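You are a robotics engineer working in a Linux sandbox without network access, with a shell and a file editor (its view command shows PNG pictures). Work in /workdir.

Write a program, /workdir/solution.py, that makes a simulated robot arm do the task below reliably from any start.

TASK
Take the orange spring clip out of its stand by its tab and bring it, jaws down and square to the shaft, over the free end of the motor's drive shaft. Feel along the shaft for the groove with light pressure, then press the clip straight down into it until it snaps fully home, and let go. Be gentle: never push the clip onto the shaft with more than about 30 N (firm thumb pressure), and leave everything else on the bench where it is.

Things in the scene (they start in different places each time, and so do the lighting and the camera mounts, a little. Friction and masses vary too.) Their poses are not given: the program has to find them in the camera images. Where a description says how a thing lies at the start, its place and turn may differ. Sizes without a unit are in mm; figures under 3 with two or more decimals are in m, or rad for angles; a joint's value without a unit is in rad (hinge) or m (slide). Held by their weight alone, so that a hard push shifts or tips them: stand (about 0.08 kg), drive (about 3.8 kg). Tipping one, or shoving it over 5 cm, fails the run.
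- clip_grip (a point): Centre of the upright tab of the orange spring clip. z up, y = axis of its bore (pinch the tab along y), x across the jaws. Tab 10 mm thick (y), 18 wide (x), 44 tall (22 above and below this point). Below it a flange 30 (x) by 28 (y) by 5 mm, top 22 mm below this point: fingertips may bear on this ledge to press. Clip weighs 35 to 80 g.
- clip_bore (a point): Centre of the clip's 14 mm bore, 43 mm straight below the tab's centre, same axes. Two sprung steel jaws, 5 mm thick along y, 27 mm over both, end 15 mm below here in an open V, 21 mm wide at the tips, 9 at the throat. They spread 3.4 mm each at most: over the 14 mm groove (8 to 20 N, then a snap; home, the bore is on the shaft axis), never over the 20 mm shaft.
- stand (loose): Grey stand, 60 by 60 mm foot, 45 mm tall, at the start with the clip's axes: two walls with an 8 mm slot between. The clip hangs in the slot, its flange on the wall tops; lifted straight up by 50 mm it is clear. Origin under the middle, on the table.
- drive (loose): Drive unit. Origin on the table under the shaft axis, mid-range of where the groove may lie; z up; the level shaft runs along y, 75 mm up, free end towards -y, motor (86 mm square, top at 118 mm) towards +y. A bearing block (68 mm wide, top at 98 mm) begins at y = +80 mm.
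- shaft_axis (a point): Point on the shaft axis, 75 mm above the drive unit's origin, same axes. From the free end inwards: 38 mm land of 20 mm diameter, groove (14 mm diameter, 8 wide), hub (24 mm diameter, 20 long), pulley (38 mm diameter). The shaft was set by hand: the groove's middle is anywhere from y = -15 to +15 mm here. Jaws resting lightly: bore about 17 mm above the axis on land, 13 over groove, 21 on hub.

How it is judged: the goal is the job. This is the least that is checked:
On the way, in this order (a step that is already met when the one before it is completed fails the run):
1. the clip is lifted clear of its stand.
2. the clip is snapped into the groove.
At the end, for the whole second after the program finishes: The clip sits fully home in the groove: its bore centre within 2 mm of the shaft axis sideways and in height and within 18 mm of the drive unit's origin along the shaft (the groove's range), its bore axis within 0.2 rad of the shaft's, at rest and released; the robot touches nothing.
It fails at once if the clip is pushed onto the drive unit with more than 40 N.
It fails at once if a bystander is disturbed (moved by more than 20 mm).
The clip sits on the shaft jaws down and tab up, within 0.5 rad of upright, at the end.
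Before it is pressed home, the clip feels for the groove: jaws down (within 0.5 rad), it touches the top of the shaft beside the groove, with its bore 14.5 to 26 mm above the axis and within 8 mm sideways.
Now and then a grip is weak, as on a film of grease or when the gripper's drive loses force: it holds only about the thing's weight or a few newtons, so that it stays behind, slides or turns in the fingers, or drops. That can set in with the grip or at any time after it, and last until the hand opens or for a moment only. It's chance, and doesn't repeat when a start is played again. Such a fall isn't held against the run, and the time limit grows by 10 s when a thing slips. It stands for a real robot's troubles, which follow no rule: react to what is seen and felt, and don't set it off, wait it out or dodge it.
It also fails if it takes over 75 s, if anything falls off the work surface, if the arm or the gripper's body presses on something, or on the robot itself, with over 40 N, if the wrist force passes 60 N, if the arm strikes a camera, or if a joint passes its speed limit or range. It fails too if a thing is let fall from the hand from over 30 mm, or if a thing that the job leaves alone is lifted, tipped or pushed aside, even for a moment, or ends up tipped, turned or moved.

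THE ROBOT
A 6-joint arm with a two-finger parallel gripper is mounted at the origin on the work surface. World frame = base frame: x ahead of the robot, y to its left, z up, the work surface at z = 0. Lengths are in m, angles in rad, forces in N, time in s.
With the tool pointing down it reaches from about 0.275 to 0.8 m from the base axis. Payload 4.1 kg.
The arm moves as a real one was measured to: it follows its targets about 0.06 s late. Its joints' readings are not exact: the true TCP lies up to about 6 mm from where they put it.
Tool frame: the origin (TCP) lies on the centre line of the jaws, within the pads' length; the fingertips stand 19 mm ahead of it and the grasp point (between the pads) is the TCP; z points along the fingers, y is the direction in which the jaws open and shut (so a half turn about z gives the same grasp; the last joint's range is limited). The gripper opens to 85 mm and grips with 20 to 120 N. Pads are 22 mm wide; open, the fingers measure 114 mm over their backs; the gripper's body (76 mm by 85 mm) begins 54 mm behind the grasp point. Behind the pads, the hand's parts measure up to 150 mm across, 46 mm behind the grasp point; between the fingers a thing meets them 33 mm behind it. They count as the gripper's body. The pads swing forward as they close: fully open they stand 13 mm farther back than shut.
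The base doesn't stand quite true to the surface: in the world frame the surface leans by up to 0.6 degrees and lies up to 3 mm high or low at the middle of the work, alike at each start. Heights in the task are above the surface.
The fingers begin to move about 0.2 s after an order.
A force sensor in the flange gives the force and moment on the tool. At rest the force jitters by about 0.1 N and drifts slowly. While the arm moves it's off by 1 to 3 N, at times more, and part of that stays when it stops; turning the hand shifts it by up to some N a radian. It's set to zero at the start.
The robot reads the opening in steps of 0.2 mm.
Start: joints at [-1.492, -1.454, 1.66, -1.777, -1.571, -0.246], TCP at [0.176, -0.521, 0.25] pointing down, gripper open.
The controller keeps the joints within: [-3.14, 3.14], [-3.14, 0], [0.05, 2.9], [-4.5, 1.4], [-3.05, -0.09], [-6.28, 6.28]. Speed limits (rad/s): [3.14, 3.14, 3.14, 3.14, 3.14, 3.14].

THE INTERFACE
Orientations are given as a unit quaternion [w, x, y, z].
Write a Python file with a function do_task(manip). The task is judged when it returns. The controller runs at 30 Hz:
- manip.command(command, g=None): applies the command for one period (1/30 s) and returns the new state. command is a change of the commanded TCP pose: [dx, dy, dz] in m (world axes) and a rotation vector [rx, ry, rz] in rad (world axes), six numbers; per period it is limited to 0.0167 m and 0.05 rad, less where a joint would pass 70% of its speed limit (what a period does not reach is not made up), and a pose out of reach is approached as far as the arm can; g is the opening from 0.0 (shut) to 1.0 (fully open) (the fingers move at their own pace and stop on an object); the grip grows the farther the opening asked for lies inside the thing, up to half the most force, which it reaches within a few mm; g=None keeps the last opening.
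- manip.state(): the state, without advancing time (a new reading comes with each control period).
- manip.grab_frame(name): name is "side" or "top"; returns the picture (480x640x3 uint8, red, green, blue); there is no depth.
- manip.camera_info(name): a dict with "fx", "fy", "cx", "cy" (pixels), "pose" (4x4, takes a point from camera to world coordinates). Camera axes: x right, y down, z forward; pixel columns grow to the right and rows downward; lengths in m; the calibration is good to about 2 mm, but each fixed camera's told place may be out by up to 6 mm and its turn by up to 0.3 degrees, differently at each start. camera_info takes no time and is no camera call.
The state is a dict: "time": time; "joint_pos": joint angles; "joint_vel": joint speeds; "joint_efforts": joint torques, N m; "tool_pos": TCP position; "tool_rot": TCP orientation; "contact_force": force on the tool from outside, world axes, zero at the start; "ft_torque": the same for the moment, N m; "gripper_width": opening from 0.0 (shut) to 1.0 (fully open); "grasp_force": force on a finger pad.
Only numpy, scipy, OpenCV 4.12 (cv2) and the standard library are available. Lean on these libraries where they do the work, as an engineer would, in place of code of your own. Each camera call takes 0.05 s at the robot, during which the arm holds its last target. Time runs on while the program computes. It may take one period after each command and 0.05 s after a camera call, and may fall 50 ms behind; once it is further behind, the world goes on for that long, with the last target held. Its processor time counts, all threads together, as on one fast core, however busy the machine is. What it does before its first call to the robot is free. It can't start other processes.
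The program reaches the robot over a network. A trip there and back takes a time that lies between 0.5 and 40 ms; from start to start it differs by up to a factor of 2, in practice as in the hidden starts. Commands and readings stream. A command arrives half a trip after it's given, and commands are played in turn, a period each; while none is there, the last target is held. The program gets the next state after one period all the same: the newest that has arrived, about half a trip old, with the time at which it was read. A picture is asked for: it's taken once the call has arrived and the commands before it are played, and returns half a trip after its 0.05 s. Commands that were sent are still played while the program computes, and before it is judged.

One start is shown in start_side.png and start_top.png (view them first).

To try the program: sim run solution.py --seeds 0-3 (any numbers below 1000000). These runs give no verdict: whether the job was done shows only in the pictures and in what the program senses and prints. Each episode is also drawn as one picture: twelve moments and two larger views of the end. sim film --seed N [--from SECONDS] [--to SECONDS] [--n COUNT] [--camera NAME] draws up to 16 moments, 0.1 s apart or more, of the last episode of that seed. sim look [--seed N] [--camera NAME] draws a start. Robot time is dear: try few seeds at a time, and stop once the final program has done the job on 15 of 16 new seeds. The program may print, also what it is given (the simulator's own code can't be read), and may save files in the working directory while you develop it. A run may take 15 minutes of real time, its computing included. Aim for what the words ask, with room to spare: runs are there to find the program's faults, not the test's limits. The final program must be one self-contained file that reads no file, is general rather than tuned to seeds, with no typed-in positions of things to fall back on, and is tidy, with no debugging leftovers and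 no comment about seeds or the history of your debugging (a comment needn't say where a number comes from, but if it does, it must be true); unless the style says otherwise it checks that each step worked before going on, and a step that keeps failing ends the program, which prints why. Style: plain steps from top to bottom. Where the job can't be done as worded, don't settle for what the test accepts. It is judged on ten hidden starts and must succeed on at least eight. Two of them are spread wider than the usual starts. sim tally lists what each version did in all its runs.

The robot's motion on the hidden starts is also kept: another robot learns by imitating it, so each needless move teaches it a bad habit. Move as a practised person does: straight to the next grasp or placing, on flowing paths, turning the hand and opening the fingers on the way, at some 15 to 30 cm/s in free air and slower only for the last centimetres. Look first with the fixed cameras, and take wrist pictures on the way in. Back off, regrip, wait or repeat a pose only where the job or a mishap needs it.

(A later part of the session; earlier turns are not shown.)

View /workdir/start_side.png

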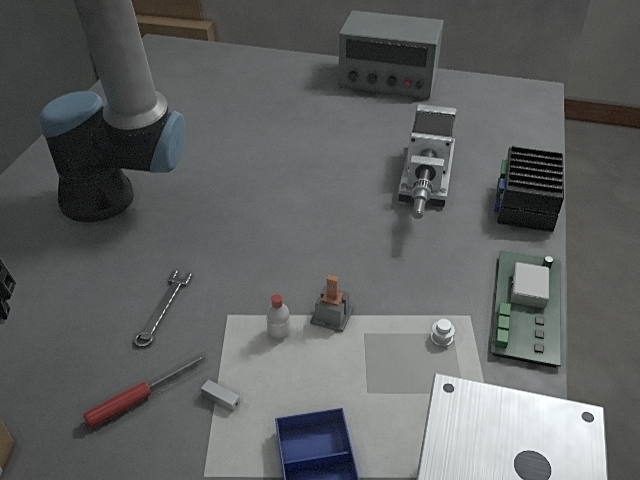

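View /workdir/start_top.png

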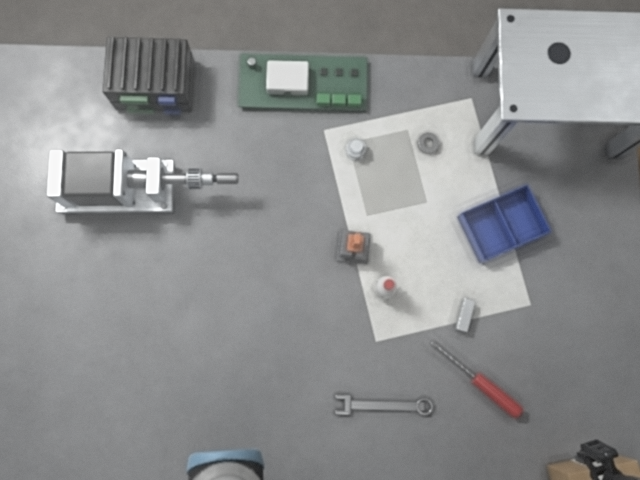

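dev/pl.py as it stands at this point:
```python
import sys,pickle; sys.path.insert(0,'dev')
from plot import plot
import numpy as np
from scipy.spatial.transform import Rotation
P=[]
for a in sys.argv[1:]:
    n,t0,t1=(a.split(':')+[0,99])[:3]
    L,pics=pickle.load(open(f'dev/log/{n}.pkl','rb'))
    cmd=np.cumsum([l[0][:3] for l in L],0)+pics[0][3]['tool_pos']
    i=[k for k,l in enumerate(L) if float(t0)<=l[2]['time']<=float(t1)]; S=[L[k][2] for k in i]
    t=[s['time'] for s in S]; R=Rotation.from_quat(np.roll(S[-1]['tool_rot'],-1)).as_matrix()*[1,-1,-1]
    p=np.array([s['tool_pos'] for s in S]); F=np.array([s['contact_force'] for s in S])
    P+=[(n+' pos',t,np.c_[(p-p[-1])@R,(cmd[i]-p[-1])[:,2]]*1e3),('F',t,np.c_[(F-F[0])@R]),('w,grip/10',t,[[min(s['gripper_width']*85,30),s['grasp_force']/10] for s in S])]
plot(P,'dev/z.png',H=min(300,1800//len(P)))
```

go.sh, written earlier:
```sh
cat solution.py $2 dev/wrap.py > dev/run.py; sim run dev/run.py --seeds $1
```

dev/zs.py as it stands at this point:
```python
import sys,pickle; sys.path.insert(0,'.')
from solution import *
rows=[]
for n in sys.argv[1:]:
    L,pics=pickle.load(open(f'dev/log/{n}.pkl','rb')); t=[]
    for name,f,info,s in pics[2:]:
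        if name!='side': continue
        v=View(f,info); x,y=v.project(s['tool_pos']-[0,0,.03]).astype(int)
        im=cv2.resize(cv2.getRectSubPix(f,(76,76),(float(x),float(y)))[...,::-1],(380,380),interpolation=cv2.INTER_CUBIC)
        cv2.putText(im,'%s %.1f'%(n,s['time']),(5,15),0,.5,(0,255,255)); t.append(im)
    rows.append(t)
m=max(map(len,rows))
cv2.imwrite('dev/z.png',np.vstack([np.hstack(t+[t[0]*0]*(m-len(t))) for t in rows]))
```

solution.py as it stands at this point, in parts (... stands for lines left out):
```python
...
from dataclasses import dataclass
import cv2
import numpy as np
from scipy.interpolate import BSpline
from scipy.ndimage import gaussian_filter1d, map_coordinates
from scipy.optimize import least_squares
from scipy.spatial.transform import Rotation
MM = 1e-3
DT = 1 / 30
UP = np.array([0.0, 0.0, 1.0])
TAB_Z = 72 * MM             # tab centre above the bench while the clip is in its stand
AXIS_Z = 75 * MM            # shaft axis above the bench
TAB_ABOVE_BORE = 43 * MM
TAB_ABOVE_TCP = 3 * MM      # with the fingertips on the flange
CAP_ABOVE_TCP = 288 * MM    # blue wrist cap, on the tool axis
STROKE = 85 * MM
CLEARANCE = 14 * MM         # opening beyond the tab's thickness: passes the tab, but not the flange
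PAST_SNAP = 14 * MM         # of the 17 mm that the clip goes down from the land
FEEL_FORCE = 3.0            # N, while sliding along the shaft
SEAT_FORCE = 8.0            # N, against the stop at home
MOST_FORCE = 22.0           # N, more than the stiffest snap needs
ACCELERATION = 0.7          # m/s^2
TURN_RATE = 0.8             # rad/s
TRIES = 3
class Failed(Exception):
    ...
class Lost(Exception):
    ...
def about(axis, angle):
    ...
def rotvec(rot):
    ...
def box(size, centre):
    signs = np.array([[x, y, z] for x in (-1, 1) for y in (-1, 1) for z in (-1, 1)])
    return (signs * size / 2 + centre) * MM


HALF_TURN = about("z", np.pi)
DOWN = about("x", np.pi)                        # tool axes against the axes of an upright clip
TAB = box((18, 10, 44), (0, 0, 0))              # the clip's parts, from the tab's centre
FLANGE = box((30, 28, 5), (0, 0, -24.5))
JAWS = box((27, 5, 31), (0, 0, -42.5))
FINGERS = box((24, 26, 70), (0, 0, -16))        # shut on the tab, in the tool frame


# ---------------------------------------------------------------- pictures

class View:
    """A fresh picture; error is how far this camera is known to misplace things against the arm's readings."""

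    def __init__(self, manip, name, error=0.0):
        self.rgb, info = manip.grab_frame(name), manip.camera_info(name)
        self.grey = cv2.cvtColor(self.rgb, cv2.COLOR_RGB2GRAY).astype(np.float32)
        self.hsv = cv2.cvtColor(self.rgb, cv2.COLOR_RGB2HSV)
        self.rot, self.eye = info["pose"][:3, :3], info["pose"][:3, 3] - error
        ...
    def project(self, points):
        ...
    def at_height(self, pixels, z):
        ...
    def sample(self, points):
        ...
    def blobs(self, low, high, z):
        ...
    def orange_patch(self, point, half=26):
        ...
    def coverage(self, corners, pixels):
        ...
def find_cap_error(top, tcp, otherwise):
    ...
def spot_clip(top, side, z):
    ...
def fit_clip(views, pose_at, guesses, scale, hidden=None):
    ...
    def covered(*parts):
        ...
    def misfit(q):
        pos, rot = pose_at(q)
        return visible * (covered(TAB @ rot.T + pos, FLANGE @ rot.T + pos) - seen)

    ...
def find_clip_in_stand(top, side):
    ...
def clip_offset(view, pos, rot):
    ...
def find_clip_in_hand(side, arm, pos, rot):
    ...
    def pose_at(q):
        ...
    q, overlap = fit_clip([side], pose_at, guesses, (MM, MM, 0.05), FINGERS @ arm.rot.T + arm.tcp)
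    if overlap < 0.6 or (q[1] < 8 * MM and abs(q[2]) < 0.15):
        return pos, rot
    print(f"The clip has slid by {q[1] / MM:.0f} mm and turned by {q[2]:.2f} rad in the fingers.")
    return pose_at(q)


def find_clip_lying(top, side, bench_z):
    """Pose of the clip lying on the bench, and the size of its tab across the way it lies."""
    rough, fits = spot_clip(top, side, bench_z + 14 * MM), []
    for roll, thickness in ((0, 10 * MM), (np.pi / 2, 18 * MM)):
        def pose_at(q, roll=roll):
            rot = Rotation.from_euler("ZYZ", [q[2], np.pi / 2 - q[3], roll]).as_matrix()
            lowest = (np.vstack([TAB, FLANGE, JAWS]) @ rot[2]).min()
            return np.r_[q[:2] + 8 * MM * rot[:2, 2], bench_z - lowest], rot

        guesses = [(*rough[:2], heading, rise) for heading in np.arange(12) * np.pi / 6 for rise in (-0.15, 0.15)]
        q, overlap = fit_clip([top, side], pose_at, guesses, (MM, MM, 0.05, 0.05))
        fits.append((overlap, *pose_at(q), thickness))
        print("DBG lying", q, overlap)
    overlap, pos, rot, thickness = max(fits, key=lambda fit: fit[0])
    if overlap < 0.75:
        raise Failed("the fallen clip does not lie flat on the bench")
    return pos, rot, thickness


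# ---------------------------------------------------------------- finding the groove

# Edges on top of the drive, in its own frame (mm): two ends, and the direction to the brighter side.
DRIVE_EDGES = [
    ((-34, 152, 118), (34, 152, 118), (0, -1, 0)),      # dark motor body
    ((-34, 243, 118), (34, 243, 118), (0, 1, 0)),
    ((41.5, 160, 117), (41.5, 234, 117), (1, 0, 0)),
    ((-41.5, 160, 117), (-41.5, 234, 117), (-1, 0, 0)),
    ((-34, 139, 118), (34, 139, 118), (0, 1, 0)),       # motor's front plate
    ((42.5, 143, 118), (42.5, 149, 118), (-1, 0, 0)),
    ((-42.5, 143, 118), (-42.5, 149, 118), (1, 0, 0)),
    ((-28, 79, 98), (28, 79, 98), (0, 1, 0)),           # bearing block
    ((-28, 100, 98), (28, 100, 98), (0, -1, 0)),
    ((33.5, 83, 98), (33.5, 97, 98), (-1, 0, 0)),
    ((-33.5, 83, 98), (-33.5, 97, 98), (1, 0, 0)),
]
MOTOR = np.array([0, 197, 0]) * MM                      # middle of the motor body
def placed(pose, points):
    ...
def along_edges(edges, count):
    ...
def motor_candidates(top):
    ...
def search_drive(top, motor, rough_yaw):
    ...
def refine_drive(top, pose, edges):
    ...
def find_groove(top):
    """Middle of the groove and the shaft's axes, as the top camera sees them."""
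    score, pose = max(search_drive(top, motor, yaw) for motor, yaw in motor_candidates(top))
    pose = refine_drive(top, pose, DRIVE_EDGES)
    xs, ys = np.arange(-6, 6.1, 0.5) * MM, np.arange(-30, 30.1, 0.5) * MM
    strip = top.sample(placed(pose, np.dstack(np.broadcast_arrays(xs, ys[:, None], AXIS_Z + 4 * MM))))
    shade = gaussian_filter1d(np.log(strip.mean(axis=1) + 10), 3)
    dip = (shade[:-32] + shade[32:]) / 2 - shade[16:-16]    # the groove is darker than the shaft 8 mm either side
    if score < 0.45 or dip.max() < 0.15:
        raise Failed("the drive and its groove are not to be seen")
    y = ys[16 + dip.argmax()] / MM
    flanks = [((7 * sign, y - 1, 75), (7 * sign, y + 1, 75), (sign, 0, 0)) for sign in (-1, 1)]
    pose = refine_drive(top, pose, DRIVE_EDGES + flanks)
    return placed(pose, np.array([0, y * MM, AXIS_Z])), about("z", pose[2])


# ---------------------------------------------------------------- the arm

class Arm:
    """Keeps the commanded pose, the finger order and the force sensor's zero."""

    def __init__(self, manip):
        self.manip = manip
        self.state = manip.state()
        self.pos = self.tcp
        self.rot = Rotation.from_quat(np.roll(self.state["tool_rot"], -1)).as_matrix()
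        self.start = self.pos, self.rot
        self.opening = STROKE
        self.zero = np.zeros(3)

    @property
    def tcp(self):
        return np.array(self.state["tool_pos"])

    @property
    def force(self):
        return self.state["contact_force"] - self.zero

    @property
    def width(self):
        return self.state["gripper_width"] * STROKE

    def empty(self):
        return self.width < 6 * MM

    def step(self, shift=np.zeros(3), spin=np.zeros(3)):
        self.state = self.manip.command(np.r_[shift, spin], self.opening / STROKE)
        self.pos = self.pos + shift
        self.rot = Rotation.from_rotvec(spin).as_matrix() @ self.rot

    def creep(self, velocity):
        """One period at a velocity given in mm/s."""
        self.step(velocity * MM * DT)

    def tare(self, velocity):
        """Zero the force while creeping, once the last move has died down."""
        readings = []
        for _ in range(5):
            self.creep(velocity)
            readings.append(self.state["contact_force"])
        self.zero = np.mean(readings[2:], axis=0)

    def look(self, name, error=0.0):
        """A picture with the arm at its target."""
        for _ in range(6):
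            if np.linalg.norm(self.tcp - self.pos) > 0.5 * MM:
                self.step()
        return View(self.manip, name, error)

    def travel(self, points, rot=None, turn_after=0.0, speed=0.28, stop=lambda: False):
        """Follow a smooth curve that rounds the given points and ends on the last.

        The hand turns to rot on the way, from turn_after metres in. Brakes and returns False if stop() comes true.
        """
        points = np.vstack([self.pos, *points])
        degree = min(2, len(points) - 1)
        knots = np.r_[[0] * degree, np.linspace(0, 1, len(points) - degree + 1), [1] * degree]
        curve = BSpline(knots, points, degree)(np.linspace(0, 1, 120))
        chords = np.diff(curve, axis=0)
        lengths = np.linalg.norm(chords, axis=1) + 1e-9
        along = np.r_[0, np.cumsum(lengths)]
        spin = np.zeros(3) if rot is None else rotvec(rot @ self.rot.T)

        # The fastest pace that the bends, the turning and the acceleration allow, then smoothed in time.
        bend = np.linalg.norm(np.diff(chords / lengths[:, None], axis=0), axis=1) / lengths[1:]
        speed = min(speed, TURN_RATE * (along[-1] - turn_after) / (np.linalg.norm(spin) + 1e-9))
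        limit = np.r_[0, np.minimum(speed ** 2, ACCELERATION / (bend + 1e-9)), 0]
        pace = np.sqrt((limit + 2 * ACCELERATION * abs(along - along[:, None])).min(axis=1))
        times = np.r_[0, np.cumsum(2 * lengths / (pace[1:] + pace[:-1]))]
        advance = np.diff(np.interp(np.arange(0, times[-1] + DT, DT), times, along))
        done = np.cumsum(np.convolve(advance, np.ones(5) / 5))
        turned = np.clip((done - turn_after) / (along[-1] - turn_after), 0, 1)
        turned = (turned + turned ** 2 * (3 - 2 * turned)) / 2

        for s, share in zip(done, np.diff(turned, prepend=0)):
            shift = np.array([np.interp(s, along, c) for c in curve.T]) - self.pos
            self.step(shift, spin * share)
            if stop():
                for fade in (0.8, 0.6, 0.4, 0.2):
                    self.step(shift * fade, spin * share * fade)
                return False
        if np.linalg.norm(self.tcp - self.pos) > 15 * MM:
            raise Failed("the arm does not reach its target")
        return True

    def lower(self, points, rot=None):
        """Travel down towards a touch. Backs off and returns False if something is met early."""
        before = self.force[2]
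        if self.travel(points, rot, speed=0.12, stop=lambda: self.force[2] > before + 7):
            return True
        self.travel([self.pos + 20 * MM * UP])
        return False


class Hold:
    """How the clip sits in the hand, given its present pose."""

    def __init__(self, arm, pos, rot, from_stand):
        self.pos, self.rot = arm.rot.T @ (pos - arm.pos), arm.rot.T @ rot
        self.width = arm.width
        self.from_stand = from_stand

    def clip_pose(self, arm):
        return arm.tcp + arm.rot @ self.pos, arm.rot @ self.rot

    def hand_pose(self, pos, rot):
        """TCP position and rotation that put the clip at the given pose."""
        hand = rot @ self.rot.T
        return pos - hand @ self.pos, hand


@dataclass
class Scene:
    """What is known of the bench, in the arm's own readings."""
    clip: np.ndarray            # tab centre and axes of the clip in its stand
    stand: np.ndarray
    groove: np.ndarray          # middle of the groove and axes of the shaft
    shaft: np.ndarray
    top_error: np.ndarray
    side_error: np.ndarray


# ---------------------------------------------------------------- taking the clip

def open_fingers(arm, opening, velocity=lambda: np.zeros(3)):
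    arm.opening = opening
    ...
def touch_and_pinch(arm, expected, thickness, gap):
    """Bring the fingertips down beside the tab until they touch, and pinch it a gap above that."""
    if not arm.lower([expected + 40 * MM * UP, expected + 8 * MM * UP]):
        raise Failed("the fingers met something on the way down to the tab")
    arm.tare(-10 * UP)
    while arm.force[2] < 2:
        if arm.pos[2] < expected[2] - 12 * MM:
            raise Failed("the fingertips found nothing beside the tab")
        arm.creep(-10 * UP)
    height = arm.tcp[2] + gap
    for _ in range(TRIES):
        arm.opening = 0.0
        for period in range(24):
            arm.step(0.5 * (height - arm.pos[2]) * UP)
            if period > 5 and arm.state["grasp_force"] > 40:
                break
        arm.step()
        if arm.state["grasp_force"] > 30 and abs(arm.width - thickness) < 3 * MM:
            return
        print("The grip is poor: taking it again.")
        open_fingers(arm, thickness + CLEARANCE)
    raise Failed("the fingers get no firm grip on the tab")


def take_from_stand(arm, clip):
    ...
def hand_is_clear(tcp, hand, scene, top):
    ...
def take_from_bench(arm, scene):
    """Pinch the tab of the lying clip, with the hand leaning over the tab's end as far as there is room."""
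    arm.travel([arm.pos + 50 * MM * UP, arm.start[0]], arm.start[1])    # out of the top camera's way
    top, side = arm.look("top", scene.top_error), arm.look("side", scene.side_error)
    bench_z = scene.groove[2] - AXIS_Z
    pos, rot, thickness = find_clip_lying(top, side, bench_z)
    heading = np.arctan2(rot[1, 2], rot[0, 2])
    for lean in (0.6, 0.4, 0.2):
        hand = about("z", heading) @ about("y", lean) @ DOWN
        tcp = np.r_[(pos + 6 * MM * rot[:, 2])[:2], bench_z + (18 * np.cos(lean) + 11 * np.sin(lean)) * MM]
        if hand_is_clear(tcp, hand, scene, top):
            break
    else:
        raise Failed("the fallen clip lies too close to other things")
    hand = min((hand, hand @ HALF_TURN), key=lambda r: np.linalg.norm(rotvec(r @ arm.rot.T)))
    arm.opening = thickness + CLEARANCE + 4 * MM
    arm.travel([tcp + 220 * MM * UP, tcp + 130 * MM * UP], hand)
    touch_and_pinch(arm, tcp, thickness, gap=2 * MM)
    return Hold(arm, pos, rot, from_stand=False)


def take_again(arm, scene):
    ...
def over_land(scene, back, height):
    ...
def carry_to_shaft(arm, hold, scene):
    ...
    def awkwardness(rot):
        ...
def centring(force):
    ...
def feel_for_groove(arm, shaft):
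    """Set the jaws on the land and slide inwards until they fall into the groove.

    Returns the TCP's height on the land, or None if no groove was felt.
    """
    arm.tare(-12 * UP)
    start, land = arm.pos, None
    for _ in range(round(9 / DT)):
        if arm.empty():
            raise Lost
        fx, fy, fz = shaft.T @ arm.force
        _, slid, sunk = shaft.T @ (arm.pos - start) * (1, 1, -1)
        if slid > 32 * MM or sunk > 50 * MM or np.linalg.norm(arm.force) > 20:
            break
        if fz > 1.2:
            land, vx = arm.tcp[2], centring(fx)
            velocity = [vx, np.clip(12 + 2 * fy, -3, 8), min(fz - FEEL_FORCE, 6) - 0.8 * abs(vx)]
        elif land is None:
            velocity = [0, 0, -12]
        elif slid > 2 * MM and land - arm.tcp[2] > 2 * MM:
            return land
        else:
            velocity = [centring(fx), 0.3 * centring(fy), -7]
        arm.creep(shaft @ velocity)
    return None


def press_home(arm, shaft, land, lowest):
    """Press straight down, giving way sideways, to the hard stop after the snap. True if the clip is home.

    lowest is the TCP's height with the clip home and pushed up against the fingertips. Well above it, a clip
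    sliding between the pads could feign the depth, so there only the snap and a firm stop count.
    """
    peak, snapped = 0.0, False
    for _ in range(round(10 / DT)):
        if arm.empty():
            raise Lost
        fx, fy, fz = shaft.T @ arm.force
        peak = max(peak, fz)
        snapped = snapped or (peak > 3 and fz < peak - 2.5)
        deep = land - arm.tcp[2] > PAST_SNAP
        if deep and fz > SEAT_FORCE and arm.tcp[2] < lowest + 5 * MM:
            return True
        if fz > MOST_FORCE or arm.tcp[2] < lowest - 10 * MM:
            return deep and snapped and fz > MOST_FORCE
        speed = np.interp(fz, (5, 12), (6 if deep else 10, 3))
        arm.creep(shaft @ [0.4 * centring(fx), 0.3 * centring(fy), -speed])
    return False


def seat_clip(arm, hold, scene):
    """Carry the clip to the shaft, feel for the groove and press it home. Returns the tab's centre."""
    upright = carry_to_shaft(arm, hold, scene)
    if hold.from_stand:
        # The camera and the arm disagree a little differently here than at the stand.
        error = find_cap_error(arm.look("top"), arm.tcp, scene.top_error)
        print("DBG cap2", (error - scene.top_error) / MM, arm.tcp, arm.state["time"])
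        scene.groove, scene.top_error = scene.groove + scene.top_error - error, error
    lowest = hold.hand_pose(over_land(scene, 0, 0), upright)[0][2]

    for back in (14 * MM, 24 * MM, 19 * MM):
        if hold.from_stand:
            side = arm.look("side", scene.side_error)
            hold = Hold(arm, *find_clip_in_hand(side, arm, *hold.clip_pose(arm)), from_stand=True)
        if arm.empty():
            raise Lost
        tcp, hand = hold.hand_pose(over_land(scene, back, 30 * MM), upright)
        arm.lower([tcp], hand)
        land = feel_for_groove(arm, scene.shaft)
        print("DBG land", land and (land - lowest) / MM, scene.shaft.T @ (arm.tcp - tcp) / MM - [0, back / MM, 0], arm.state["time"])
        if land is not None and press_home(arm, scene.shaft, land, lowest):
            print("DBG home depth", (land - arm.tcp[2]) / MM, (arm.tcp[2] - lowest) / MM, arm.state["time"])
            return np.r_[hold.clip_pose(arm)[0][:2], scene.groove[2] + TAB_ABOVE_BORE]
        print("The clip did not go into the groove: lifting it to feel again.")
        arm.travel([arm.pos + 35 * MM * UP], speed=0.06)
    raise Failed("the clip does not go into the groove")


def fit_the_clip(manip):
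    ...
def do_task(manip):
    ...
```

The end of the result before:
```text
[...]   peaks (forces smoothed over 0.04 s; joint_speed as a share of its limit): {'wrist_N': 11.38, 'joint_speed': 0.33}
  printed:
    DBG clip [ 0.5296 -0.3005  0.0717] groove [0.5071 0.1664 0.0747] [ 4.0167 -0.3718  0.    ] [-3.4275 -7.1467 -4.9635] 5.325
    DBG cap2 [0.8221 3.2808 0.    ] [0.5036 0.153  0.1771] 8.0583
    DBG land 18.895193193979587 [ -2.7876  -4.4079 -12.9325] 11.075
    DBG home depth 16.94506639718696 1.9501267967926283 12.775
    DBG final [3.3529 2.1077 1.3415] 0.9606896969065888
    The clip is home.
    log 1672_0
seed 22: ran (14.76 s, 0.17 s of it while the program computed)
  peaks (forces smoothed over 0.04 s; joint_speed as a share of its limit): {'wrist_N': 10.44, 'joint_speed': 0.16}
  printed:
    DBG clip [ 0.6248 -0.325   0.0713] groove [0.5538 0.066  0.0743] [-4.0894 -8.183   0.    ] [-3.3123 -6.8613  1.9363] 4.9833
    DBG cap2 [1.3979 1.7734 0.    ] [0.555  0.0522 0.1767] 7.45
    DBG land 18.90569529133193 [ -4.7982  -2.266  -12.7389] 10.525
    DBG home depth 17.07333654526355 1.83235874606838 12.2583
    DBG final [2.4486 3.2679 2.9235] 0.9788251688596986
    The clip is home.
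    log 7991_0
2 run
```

```bash
cd /workdir; sed -i 's/arm.tcp\[2\] < lowest + 5 \* MM/arm.tcp[2] < lowest + 6 * MM/' solution.py
cat > dev/mis_tmpl.py <<'E'

_carry=carry_to_shaft; _n=[0]
def carry_to_shaft(arm,hold,scene):
    _n[0]+=1
    if _n[0]==1:
        kind,a,b=MISHAP
        if kind=='slid':
            open_fingers(arm,24*MM); arm.travel([arm.pos+a*MM*UP],arm.rot@about('y',b)); arm.opening=0.
            for _ in range(14): arm.step()
        else:
            cmd=arm.manip.command; k=[0]
            def command(c,g):
                k[0]+=1; return cmd(c,0.2 if a<=k[0]<a+b else g)
            arm.manip.command=command
    return _carry(arm,hold,scene)
E
cat > dev/mis.sh <<'E'
(echo; echo "MISHAP=$2"; cat dev/mis_tmpl.py) > dev/mis.py; sh dev/go.sh $1 dev/mis.py
E
sh dev/mis.sh 16 "('open',1,16)"; sh dev/mis.sh 17 "('slid',22,0.)"; sh dev/mis.sh 18 "('slid',12,0.3)"; sh dev/mis.sh 19 "('open',28,6)"
```

```text
seed 16: ran (19.47 s, 0.3 s of it while the program computed)
  peaks (forces smoothed over 0.04 s; joint_speed as a share of its limit): {'wrist_N': 10.65, 'joint_speed': 0.2}
  printed:
    DBG clip [ 0.6183 -0.3052  0.0713] groove [ 0.4745 -0.029   0.0743] [-5.7924 -8.6224  0.    ] [-0.2874 -9.3742 -1.8227] 5.075
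    The clip has stayed in its stand: taking it again.
    DBG cap2 [0.3384 2.2443 0.    ] [ 0.4732 -0.0428  0.1765] 11.6583
    DBG land 18.36597795635543 [ -3.3378   0.7111 -13.5901] 15.2833
    DBG home depth 16.65757046903926 1.7084074873161685 16.9167
    DBG final [ 1.2664  0.0533 -0.3249] 0.9735910092880405
    The clip is home.
    log 8507_0
seed 16 drawn, picture: /workdir/pics/film_47_16.png
1 run
seed 17: ran (15.99 s, 0.12 s of it while the program computed)
  peaks (forces smoothed over 0.04 s; joint_speed as a share of its limit): {'wrist_N': 21.81, 'joint_speed': 0.25}
  printed:
    DBG clip [ 0.5706 -0.2255  0.072 ] groove [0.6255 0.0379 0.075 ] [-9.2981  3.1517  0.    ] [-5.1455 -1.6888 -6.1938] 4.9167
    DBG cap2 [ 3.1914 -1.5926  0.    ] [0.6244 0.0241 0.177 ] 8.15
    The clip has slid by 19 mm and turned by -0.07 rad in the fingers.
    DBG land 41.45285710205672 [ 4.5947 -2.0501 -9.7781] 10.8417
    DBG home depth 19.623626159283784 21.829230942772934 13.5083
    DBG final [0.1982 0.7447 0.7339] 0.9593182385857865
    The clip is home.
    log 2159_0
seed 17 drawn, picture: /workdir/pics/film_48_17.png
1 run
seed 18: ran (15.85 s, 0.17 s of it while the program computed)
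  peaks (forces smoothed over 0.04 s; joint_speed as a share of its limit): {'wrist_N': 22.81, 'joint_speed': 0.52}
  printed:
    DBG clip [ 0.5556 -0.2756  0.0718] groove [ 0.5902 -0.0067  0.0748] [-4.2786 -1.4614  0.    ] [-4.9344 -0.1391  1.6223] 4.8583
    DBG cap2 [ 2.5942 -1.4307  0.    ] [ 0.5867 -0.0201  0.1769] 8.225
    The clip has slid by 6 mm and turned by 0.27 rad in the fingers.
    DBG land 29.431861469015384 [ 3.2074 -3.2892 -8.5398] 10.9083
    DBG home depth 17.607590284240665 11.82427118477472 13.3417
    DBG final [0.9163 1.0357 0.8347] 0.9781474018288211
    The clip is home.
    log 9650_0
seed 18 drawn, picture: /workdir/pics/film_49_18.png
1 run
seed 19: ran (25.32 s, 0.33 s of it while the program computed)
  peaks (forces smoothed over 0.04 s; joint_speed as a share of its limit): {'wrist_N': 11.46, 'joint_speed': 0.32}
  printed:
    DBG clip [ 0.5632 -0.305   0.0716] groove [0.4608 0.1553 0.0746] [0.677  1.4573 0.    ] [-1.2024 -4.3314 -5.3973] 4.75
    The clip has fallen: picking it up.
    DBG lying [ 0.5653 -0.1097  1.4284 -0.3126] 0.930542441139783
    DBG lying [ 0.5651 -0.1075  1.4337 -0.1768] 0.9514582921157039
    DBG land 18.165841050816297 [ -2.0971  -8.7206 -13.8951] 21.1417
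    DBG home depth 16.63331256565728 1.5325284851590153 22.775
    DBG final [3.9442 4.0388 3.2358] 0.952331930991551
    The clip is home.
    log 1199_0
seed 19 drawn, picture: /workdir/pics/film_50_19.png
1 run
```

View /workdir/pics/film_50_19.png

```bash
cd /workdir; python3 dev/pl.py 2159_0:8.8:14 1199_0:19:23.4
```

View /workdir/dev/z.png

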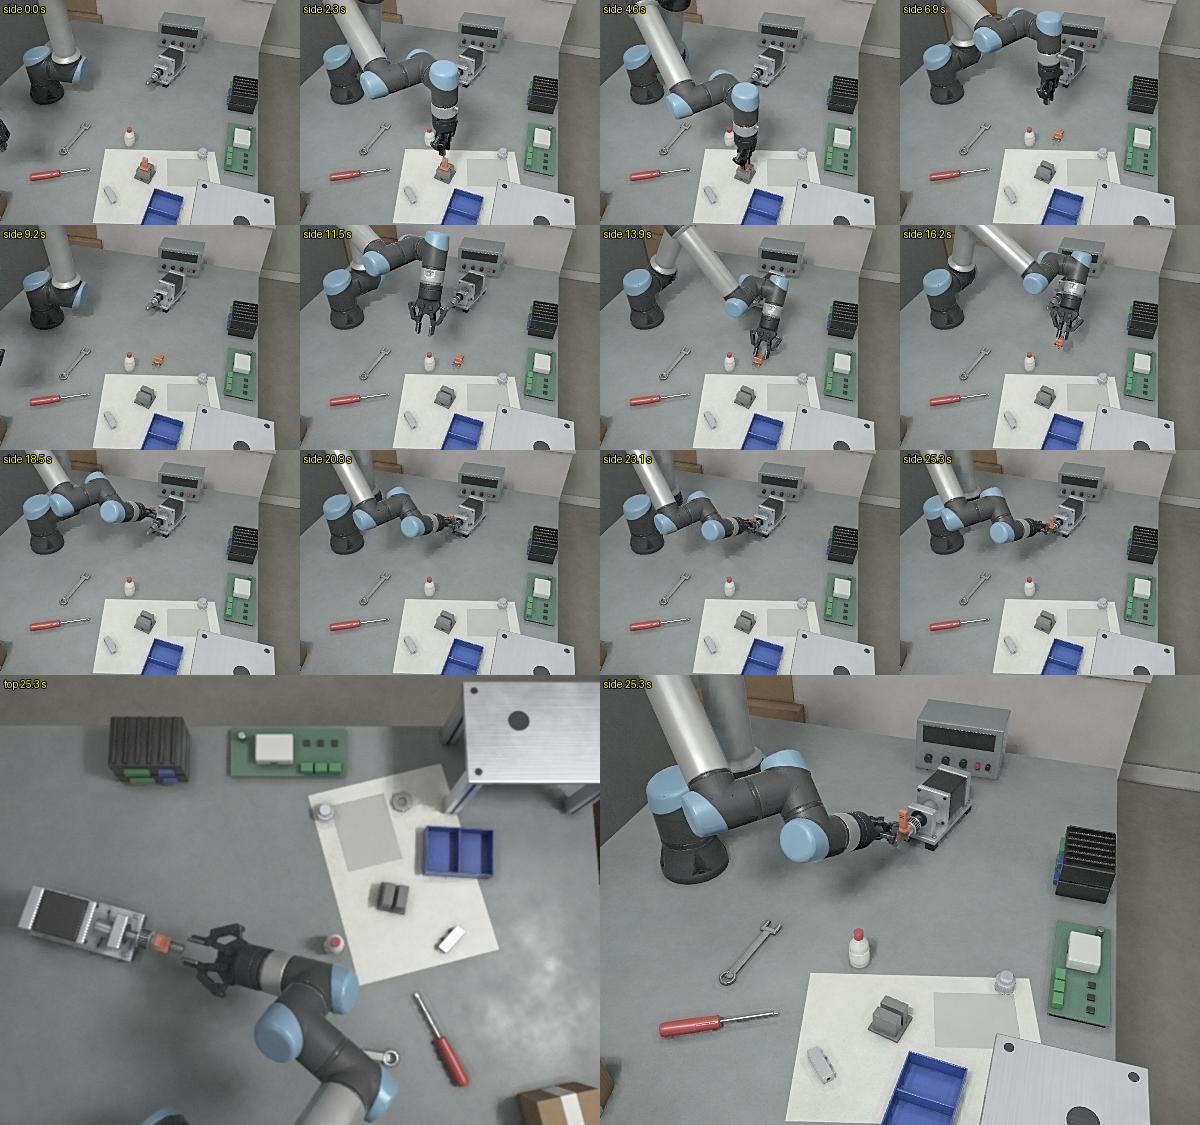

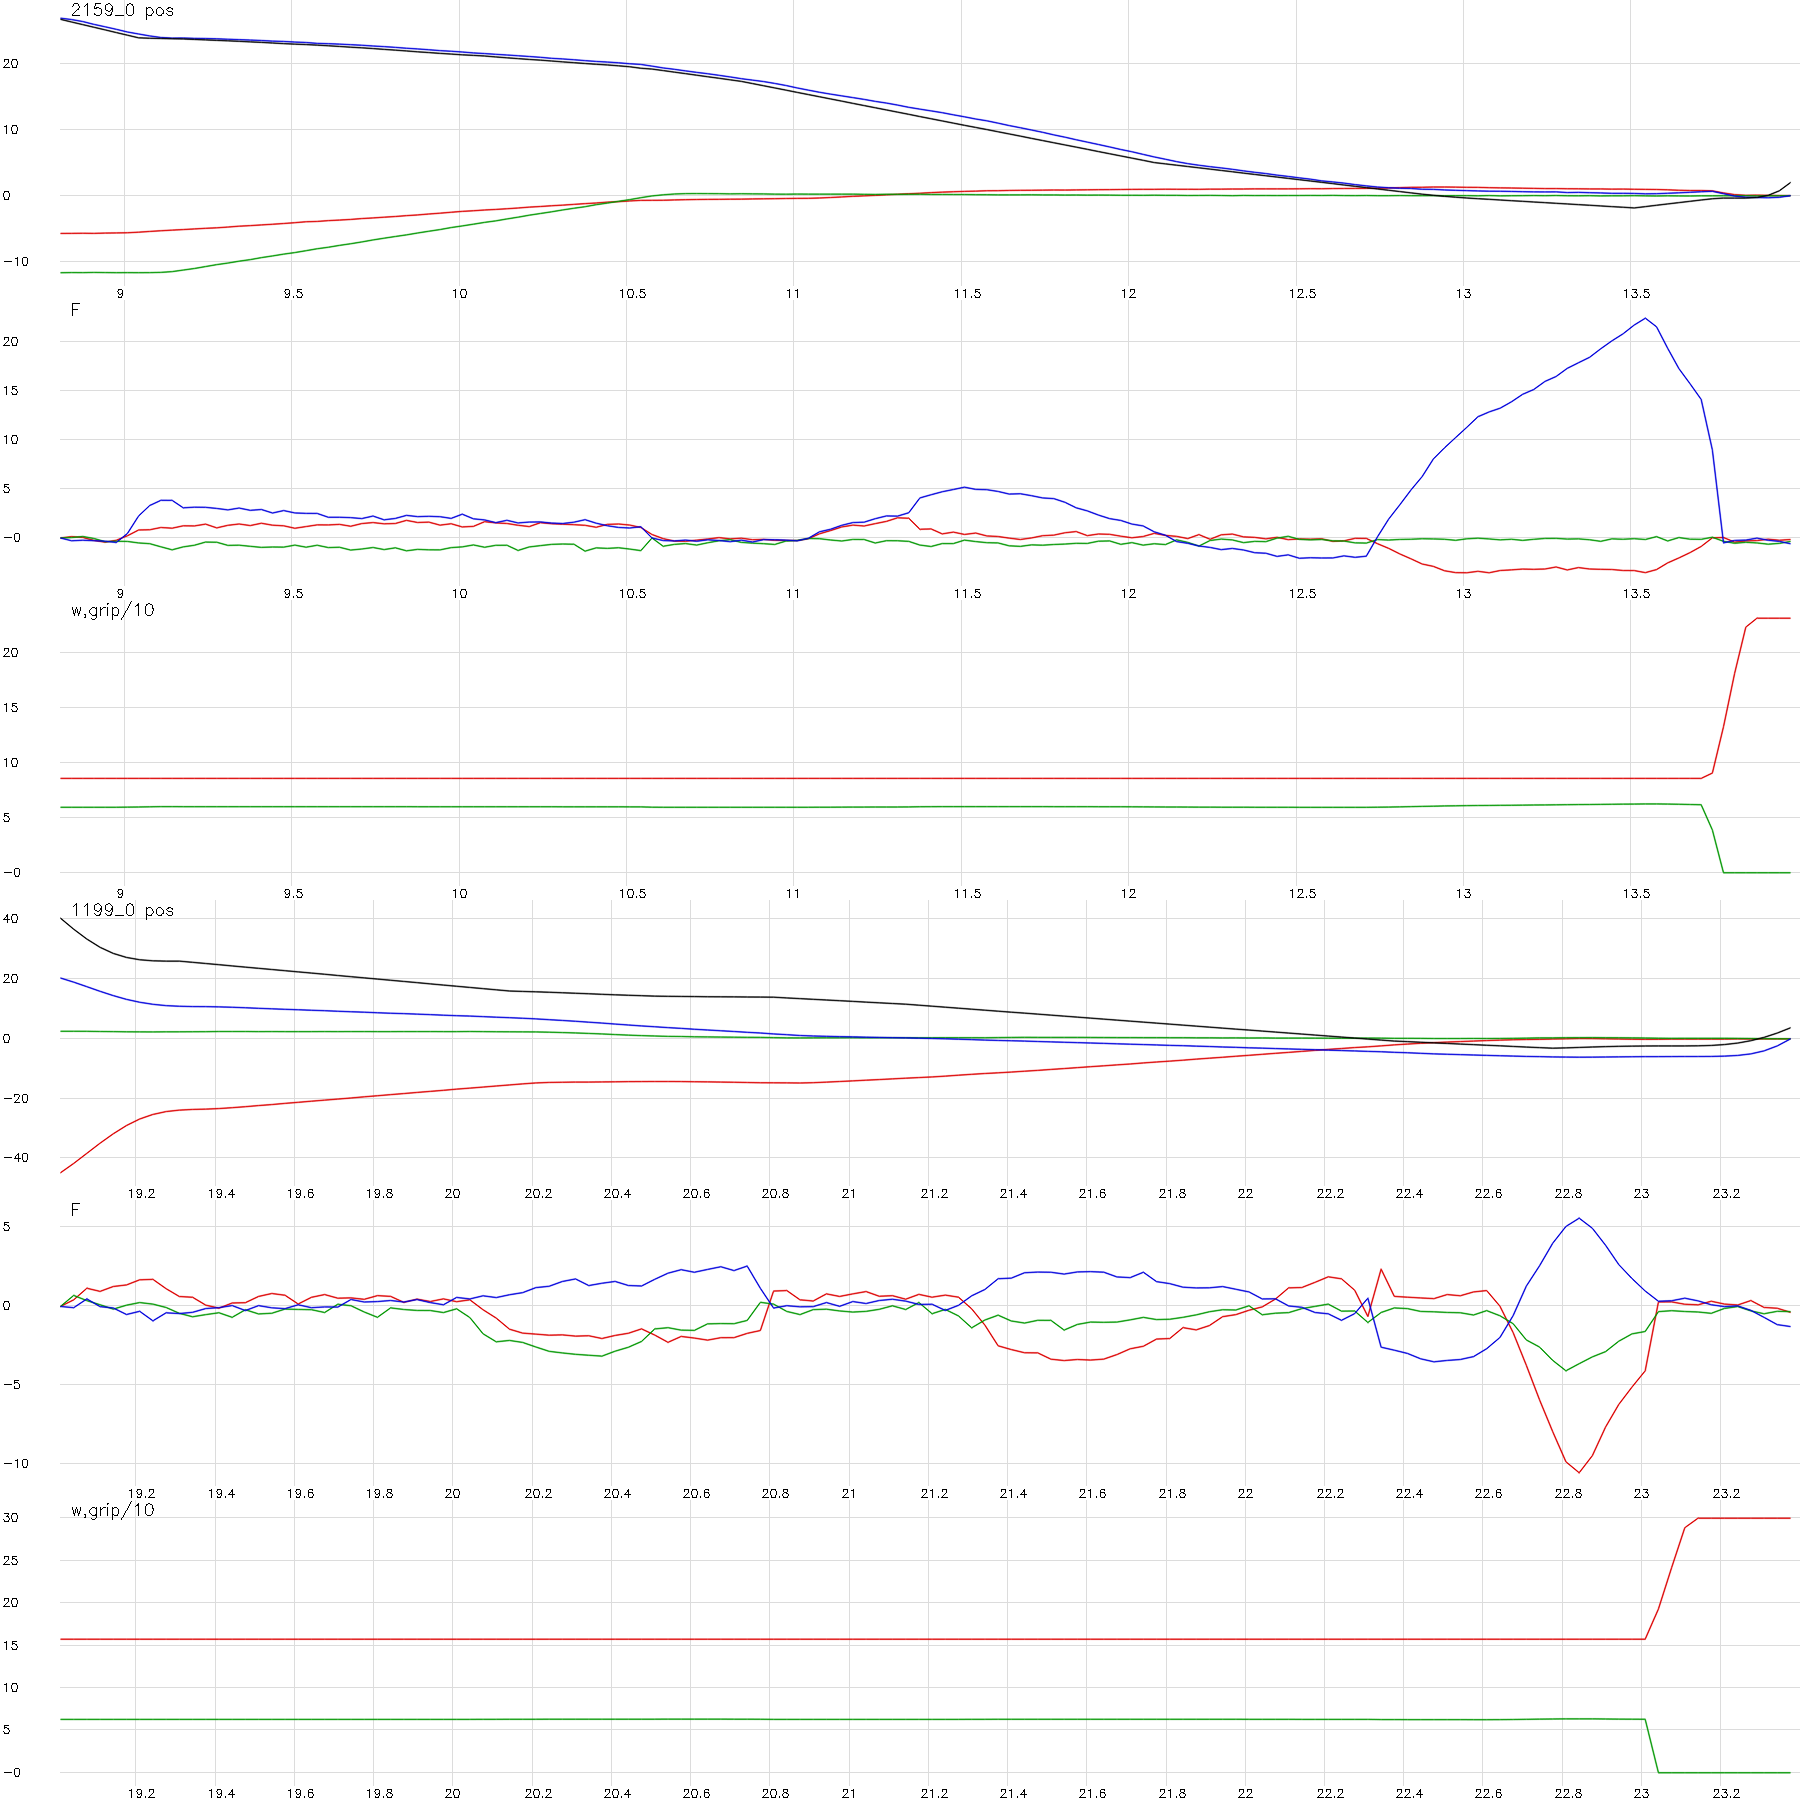

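```bash
cd /workdir; python3 - <<'E'
s=open('solution.py').read()
a=s.index('def find_clip_lying'); b=s.index('# ---------------------------------------------------------------- finding the groove')
s=s[:a]+'''def find_clip_lying(top, side, bench_z):
    """Pose of the clip lying on the bench, and the size of its tab across the way it lies."""
    rough, fits = spot_clip(top, side, bench_z + 14 * MM), []
    for roll, rise, thickness in RESTS:
        def pose_at(q):
            rot = Rotation.from_euler("ZYZ", [q[2], np.pi / 2 - rise, roll]).as_matrix()
            return np.r_[q[:2] + 8 * MM * rot[:2, 2], bench_z - (FLANGE @ rot[2]).min()], rot

        guesses = [(*rough[:2], heading) for heading in np.arange(12) * np.pi / 6]
        q, overlap = fit_clip([top, side], pose_at, guesses, (MM, MM, 0.05))
        fits.append((overlap, *pose_at(q), thickness))
        print("DBG lying", roll, rise, q, overlap)
    overlap, pos, rot, thickness = max(fits, key=lambda fit: fit[0])
    if overlap < 0.75:
        raise Failed("the fallen clip does not lie flat on the bench")
    return pos, rot, thickness


'''+s[b:]
s=s.replace('''JAWS = box((27, 5, 31), (0, 0, -42.5))
''','').replace('''in the tool frame

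''','''in the tool frame

# A fallen clip rests on an edge of its flange and on either its tab or its jaws:
# roll about its length, rise of the tab's end, and the tab's size across.
RESTS = [(0.0, -0.14, 10 * MM), (0.0, 0.05, 10 * MM), (np.pi / 2, -0.2, 18 * MM), (np.pi / 2, 0.35, 18 * MM)]

''',1)
s=s.replace("self.width < 6 * MM","self.width < 4 * MM").replace("abs(arm.width - thickness) < 3 * MM","abs(arm.width - thickness) < 4 * MM")
s=s.replace('''        error = find_cap_error(arm.look("top"), arm.tcp, scene.top_error)
        print("DBG cap2", (error - scene.top_error) / MM, arm.tcp, arm.state["time"])
        scene.groove, scene.top_error = scene.groove + scene.top_error - error, error
''','''        change = find_cap_error(arm.look("top"), arm.tcp, scene.top_error) - scene.top_error
        print("DBG cap2", change / MM, arm.tcp, arm.state["time"])
        scene.correct(change)
''').replace('''    side_error: np.ndarray
''','''    side_error: np.ndarray

    def correct(self, change):
        """Allow for a change in how the cameras and the arm's readings disagree."""
        self.groove = self.groove - change
        self.top_error, self.side_error = self.top_error + change, self.side_error + change
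''')
open('solution.py','w').write(s)
E
cat > dev/t5.py <<'E'
import sys,pickle; sys.path.insert(0,'.')
from solution import *
np.set_printoptions(precision=3,suppress=True,linewidth=200)
class M:
    def __init__(s,x): s.x=x
    def grab_frame(s,n): return s.x[1]
    def camera_info(s,n): return s.x[2]
rows=[]
for n in sys.argv[1:]:
    L,p=pickle.load(open(f'dev/log/{n}.pkl','rb'))
    i=[k for k in range(3,len(p)) if p[k][0]=='top' and p[k][3]['tool_pos'][1]<-.5][0]
    top,side=View(M(p[i]),''),View(M(p[i+1]),''); c=spot_clip(top,side,.014)
    t=[]
    for v in(top,side):
        x,y=v.project(c); t.append(cv2.resize(cv2.getRectSubPix(v.rgb,(80,80),(x,y))[...,::-1],(400,400),interpolation=cv2.INTER_CUBIC))
    rows.append(np.vstack(t))
cv2.imwrite('dev/z.png',np.hstack(rows))
E
python3 dev/t5.py 1199_0; sh dev/mis.sh 23 "('open',22,6)"; sh dev/mis.sh 20 "('open',27,6)"; sh dev/mis.sh 24 "('open',33,6)"
```

View /workdir/dev/z.png

```text
seed 23: ran (11.92 s, 0.5 s of it while the program computed)
  peaks (forces smoothed over 0.04 s; joint_speed as a share of its limit): {'wrist_N': 9.47, 'joint_speed': 0.37}
  printed:
    DBG clip [ 0.6379 -0.1843  0.0718] groove [ 0.6136 -0.0265  0.0748] [-0.4797 -9.0067  0.    ] [ -5.5746 -10.5849  -0.1197] 5.275
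    The clip has fallen: picking it up.
    DBG lying 0.0 -0.14 [ 0.6405 -0.0435  1.0687] 0.9192668559542198
    DBG lying 0.0 0.05 [ 0.6401 -0.0448  1.0528] 0.9022381336081128
    DBG lying 1.5707963267948966 -0.2 [ 0.6406 -0.0425  1.0591] 0.9331865974699998
    DBG lying 1.5707963267948966 0.35 [ 0.6412 -0.0448  4.2885] 0.8641568438214571
    Stopped: the fallen clip lies too close to other things.
    log 558_0
seed 23 drawn, picture: /workdir/pics/film_51_23.png
1 run
seed 20: ran (30.07 s, 0.47 s of it while the program computed)
  peaks (forces smoothed over 0.04 s; joint_speed as a share of its limit): {'wrist_N': 10.29, 'joint_speed': 0.38}
  printed:
    DBG clip [ 0.5788 -0.2186  0.0721] groove [ 0.605  -0.0432  0.0751] [-1.5843 -6.923   0.    ] [ 0.7446 -8.6624 -2.6123] 5.0
    The clip has fallen: picking it up.
    DBG lying 0.0 -0.14 [ 0.6711 -0.0712  0.9159] 0.9290377389796601
    DBG lying 0.0 0.05 [ 0.6707 -0.0728  0.9129] 0.8769667413864727
    DBG lying 1.5707963267948966 -0.2 [ 0.671  -0.0704  0.9407] 0.9708317715148358
    DBG lying 1.5707963267948966 0.35 [ 0.6693 -0.0743  1.0033] 0.8634467136001961
    DBG land 14.02598225880794 [ -0.2331   0.6436 -18.1816] 25.8
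    DBG home depth 16.774921923880097 -2.748939665072156 27.4667
    DBG final [-1.3144  0.2748  0.6425] 0.9564611256799496
    The clip is home.
    log 1871_0
seed 20 drawn, picture: /workdir/pics/film_52_20.png
1 run
seed 24: ran (11.48 s, 0.42 s of it while the program computed)
  peaks (forces smoothed over 0.04 s; joint_speed as a share of its limit): {'wrist_N': 13.31, 'joint_speed': 0.26}
  printed:
    DBG clip [ 0.4065 -0.2784  0.0727] groove [ 0.6125 -0.0341  0.0757] [-7.5454  6.7154  0.    ] [ -6.0117  -3.5119 -11.4847] 4.85
    The clip has fallen: picking it up.
    DBG lying 0.0 -0.14 [ 0.5652 -0.0801  1.5491] 0.838917997401872
    DBG lying 0.0 0.05 [ 0.5649 -0.0806  1.6141] 0.8161784004910178
    DBG lying 1.5707963267948966 -0.2 [ 0.5649 -0.08    1.5433] 0.9005291355584047
    DBG lying 1.5707963267948966 0.35 [ 0.5641 -0.0822  1.6563] 0.8692965066978942
    Stopped: the fallen clip lies too close to other things.
    log 820_0
seed 24 drawn, picture: /workdir/pics/film_53_24.png
1 run
```

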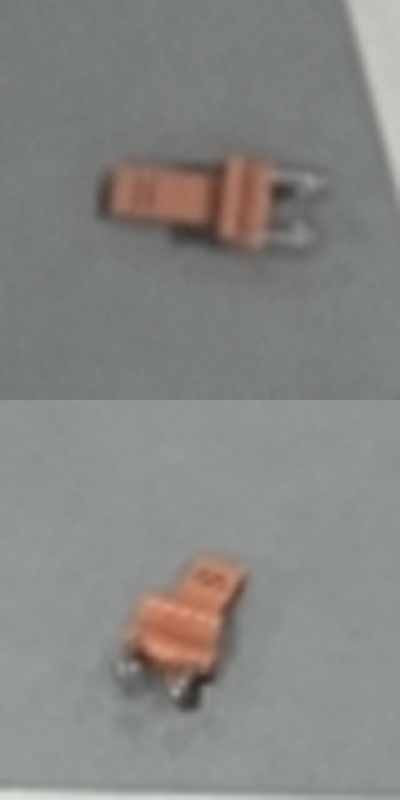

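```bash
cd /workdir; python3 - <<'E'
import cv2,numpy as np
cv2.imwrite('dev/z.png',np.vstack([cv2.imread(f'pics/film_{n}.png')[675:] for n in('51_23','52_20','53_24')]))
E
```

View /workdir/dev/z.png

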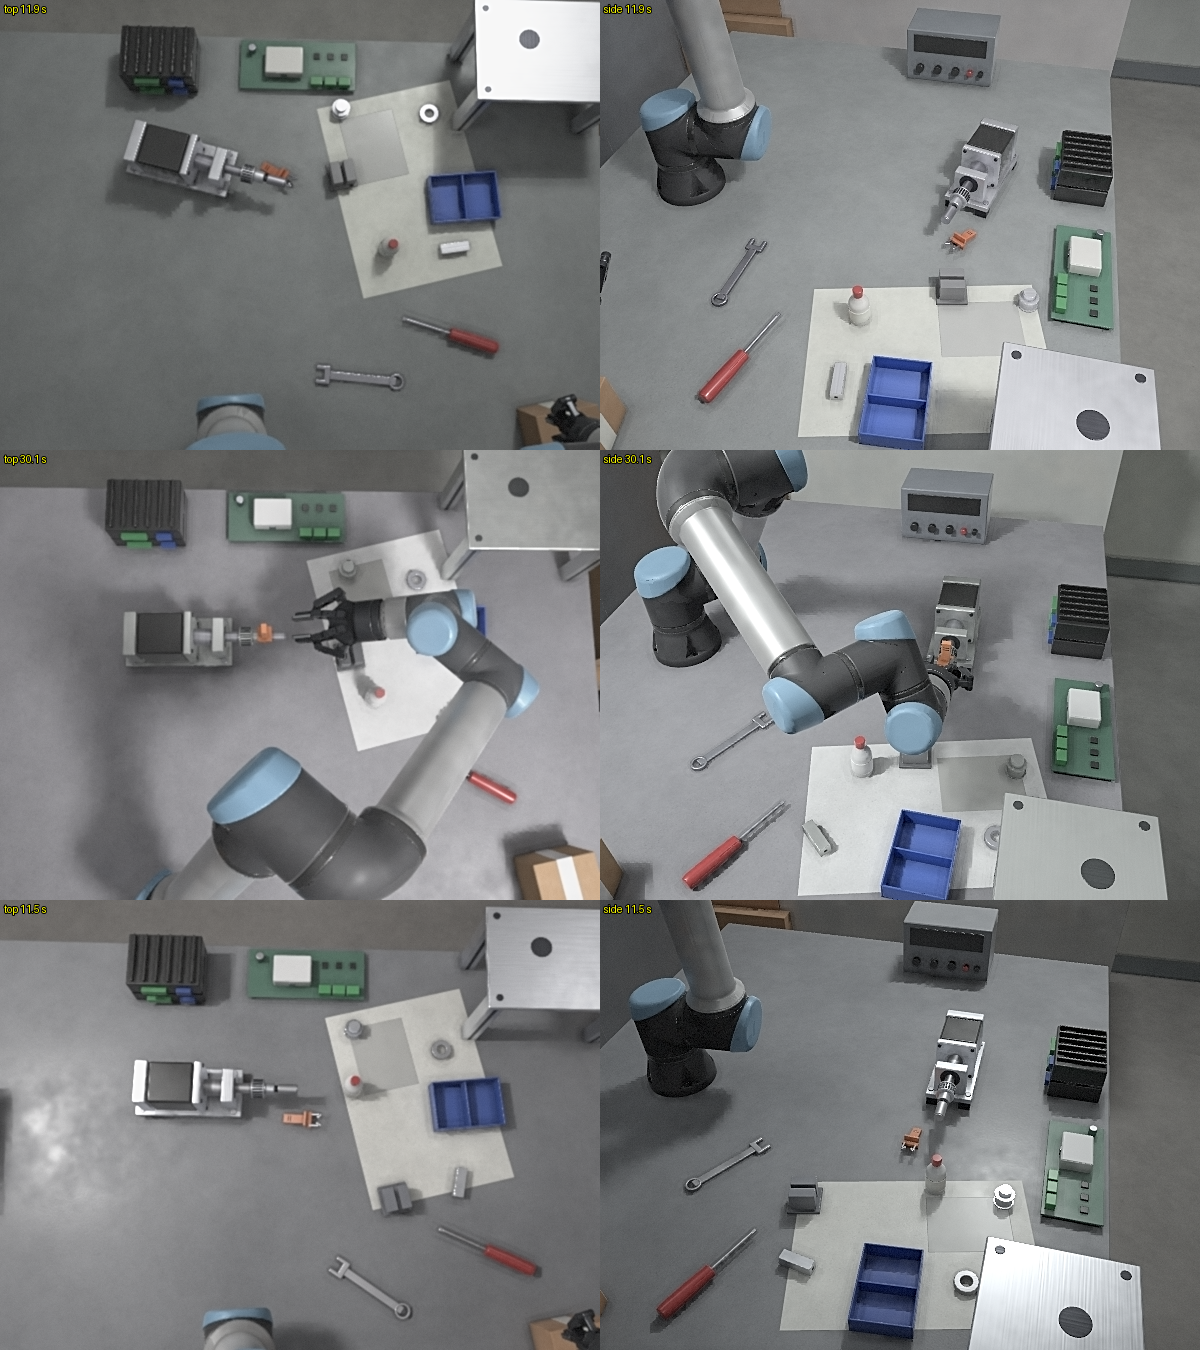

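```bash
cd /workdir; python3 - <<'E'
s=open('solution.py').read()
s=s.replace('''TAB = box((18, 10, 44), (0, 0, 0))              # the clip's parts, from the tab's centre
FLANGE = box((30, 28, 5), (0, 0, -24.5))
''','''TAB = box((18, 10, 44), (0, 0, 0))              # the clip's orange parts, from the tab's centre
FLANGE = box((30, 28, 5), (0, 0, -24.5))
BRIDGE = box((26, 5, 8), (0, 0, -31))
''').replace("covered(TAB @ rot.T + pos, FLANGE @ rot.T + pos)","covered(*[part @ rot.T + pos for part in (TAB, FLANGE, BRIDGE)])")
s=s.replace("for lean in (0.6, 0.4, 0.2)","for lean in (0.6, 0.45, 0.3)")
s=s.replace('''        if fz > 1.2:
            land, vx''','''        if slid > 2 * MM and fy < -max(4, 1.2 * fz):
            return land
        if fz > 1.2:
            land, vx''').replace("slide inwards until they fall into the groove.","slide inwards until they fall into the groove or meet the hub behind it.")
s=s.replace("        arm.lower([tcp], hand)\n","        arm.lower([tcp], hand)      # after an early touch, the feeling just starts from higher up\n")
open('solution.py','w').write(s)
s=open('dev/mis_tmpl.py').read()
s=s.replace("        else:\n","""        elif kind=='weak':
            cmd=arm.manip.command; k=[0]
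            def command(c,g):
                k[0]+=1; return cmd(c,b/85 if k[0]>a and g==0 else g)
            arm.manip.command=command
        else:
""")
open('dev/mis_tmpl.py','w').write(s)
E
sh dev/mis.sh 25 "('weak',95,9.95)"; sh dev/mis.sh 26 "('weak',10,9.85)"; sh dev/mis.sh 27 "('open',23,6)"
```

```text
seed 25: ran (15.43 s, 0.14 s of it while the program computed)
  peaks (forces smoothed over 0.04 s; joint_speed as a share of its limit): {'wrist_N': 14.77, 'joint_speed': 0.22}
  printed:
    DBG clip [ 0.4025 -0.1902  0.073 ] groove [ 0.6193 -0.0972  0.076 ] [-5.1876 -1.2327  0.    ] [1.4079 3.3594 2.0425] 4.5333
    DBG cap2 [ 3.2836 -2.1203  0.    ] [ 0.6183 -0.111   0.1781] 6.4667
    DBG land 16.70524967922009 [  0.5399   3.477  -13.204 ] 10.6833
    DBG home depth 18.460019875114586 -1.7547701958944977 12.9167
    DBG final [-1.0322 -2.1702 -1.9888] 0.9778152626370014
    The clip is home.
    log 8438_0
seed 25 drawn, picture: /workdir/pics/film_54_25.png
1 run
seed 26: ran (14.63 s, 0.24 s of it while the program computed)
  peaks (forces smoothed over 0.04 s; joint_speed as a share of its limit): {'wrist_N': 10.45, 'joint_speed': 0.18}
  printed:
    DBG clip [ 0.5564 -0.2076  0.0722] groove [ 0.5025 -0.078   0.0752] [-10.7349  -1.919    0.    ] [-3.3703 -3.6525 -3.7076] 4.8917
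    DBG cap2 [ 1.0764 -0.6504  0.    ] [ 0.5041 -0.0918  0.1773] 6.4917
    DBG land 17.165154630867818 [ -0.0514  -0.3944 -14.8894] 10.3917
    DBG home depth 16.797155800270275 0.36799883059754346 12.0583
    DBG final [-0.1973  0.0759  0.1221] 0.9688023277165656
    The clip is home.
    log 2179_0
seed 26 drawn, picture: /workdir/pics/film_55_26.png
1 run
seed 27: ran (11.34 s, 0.58 s of it while the program computed)
  peaks (forces smoothed over 0.04 s; joint_speed as a share of its limit): {'wrist_N': 7.7, 'joint_speed': 0.18}
  printed:
    DBG clip [ 0.5622 -0.2539  0.072 ] groove [ 0.587  -0.0983  0.075 ] [ 1.8247 -5.3924  0.    ] [-4.1409 -5.9571  0.7813] 4.875
    The clip has fallen: picking it up.
    DBG lying 0.0 -0.14 [ 0.544  -0.1111  1.7812] 0.8720666298605613
    DBG lying 0.0 0.05 [ 0.5434 -0.1112  1.8464] 0.8739743889286529
    DBG lying 1.5707963267948966 -0.2 [ 0.5439 -0.1107  1.8089] 0.9557057149963688
    DBG lying 1.5707963267948966 0.35 [ 0.5433 -0.1126  1.887 ] 0.9162323538931129
    Stopped: the fallen clip lies too close to other things.
    log 9706_0
seed 27 drawn, picture: /workdir/pics/film_56_27.png
1 run
```

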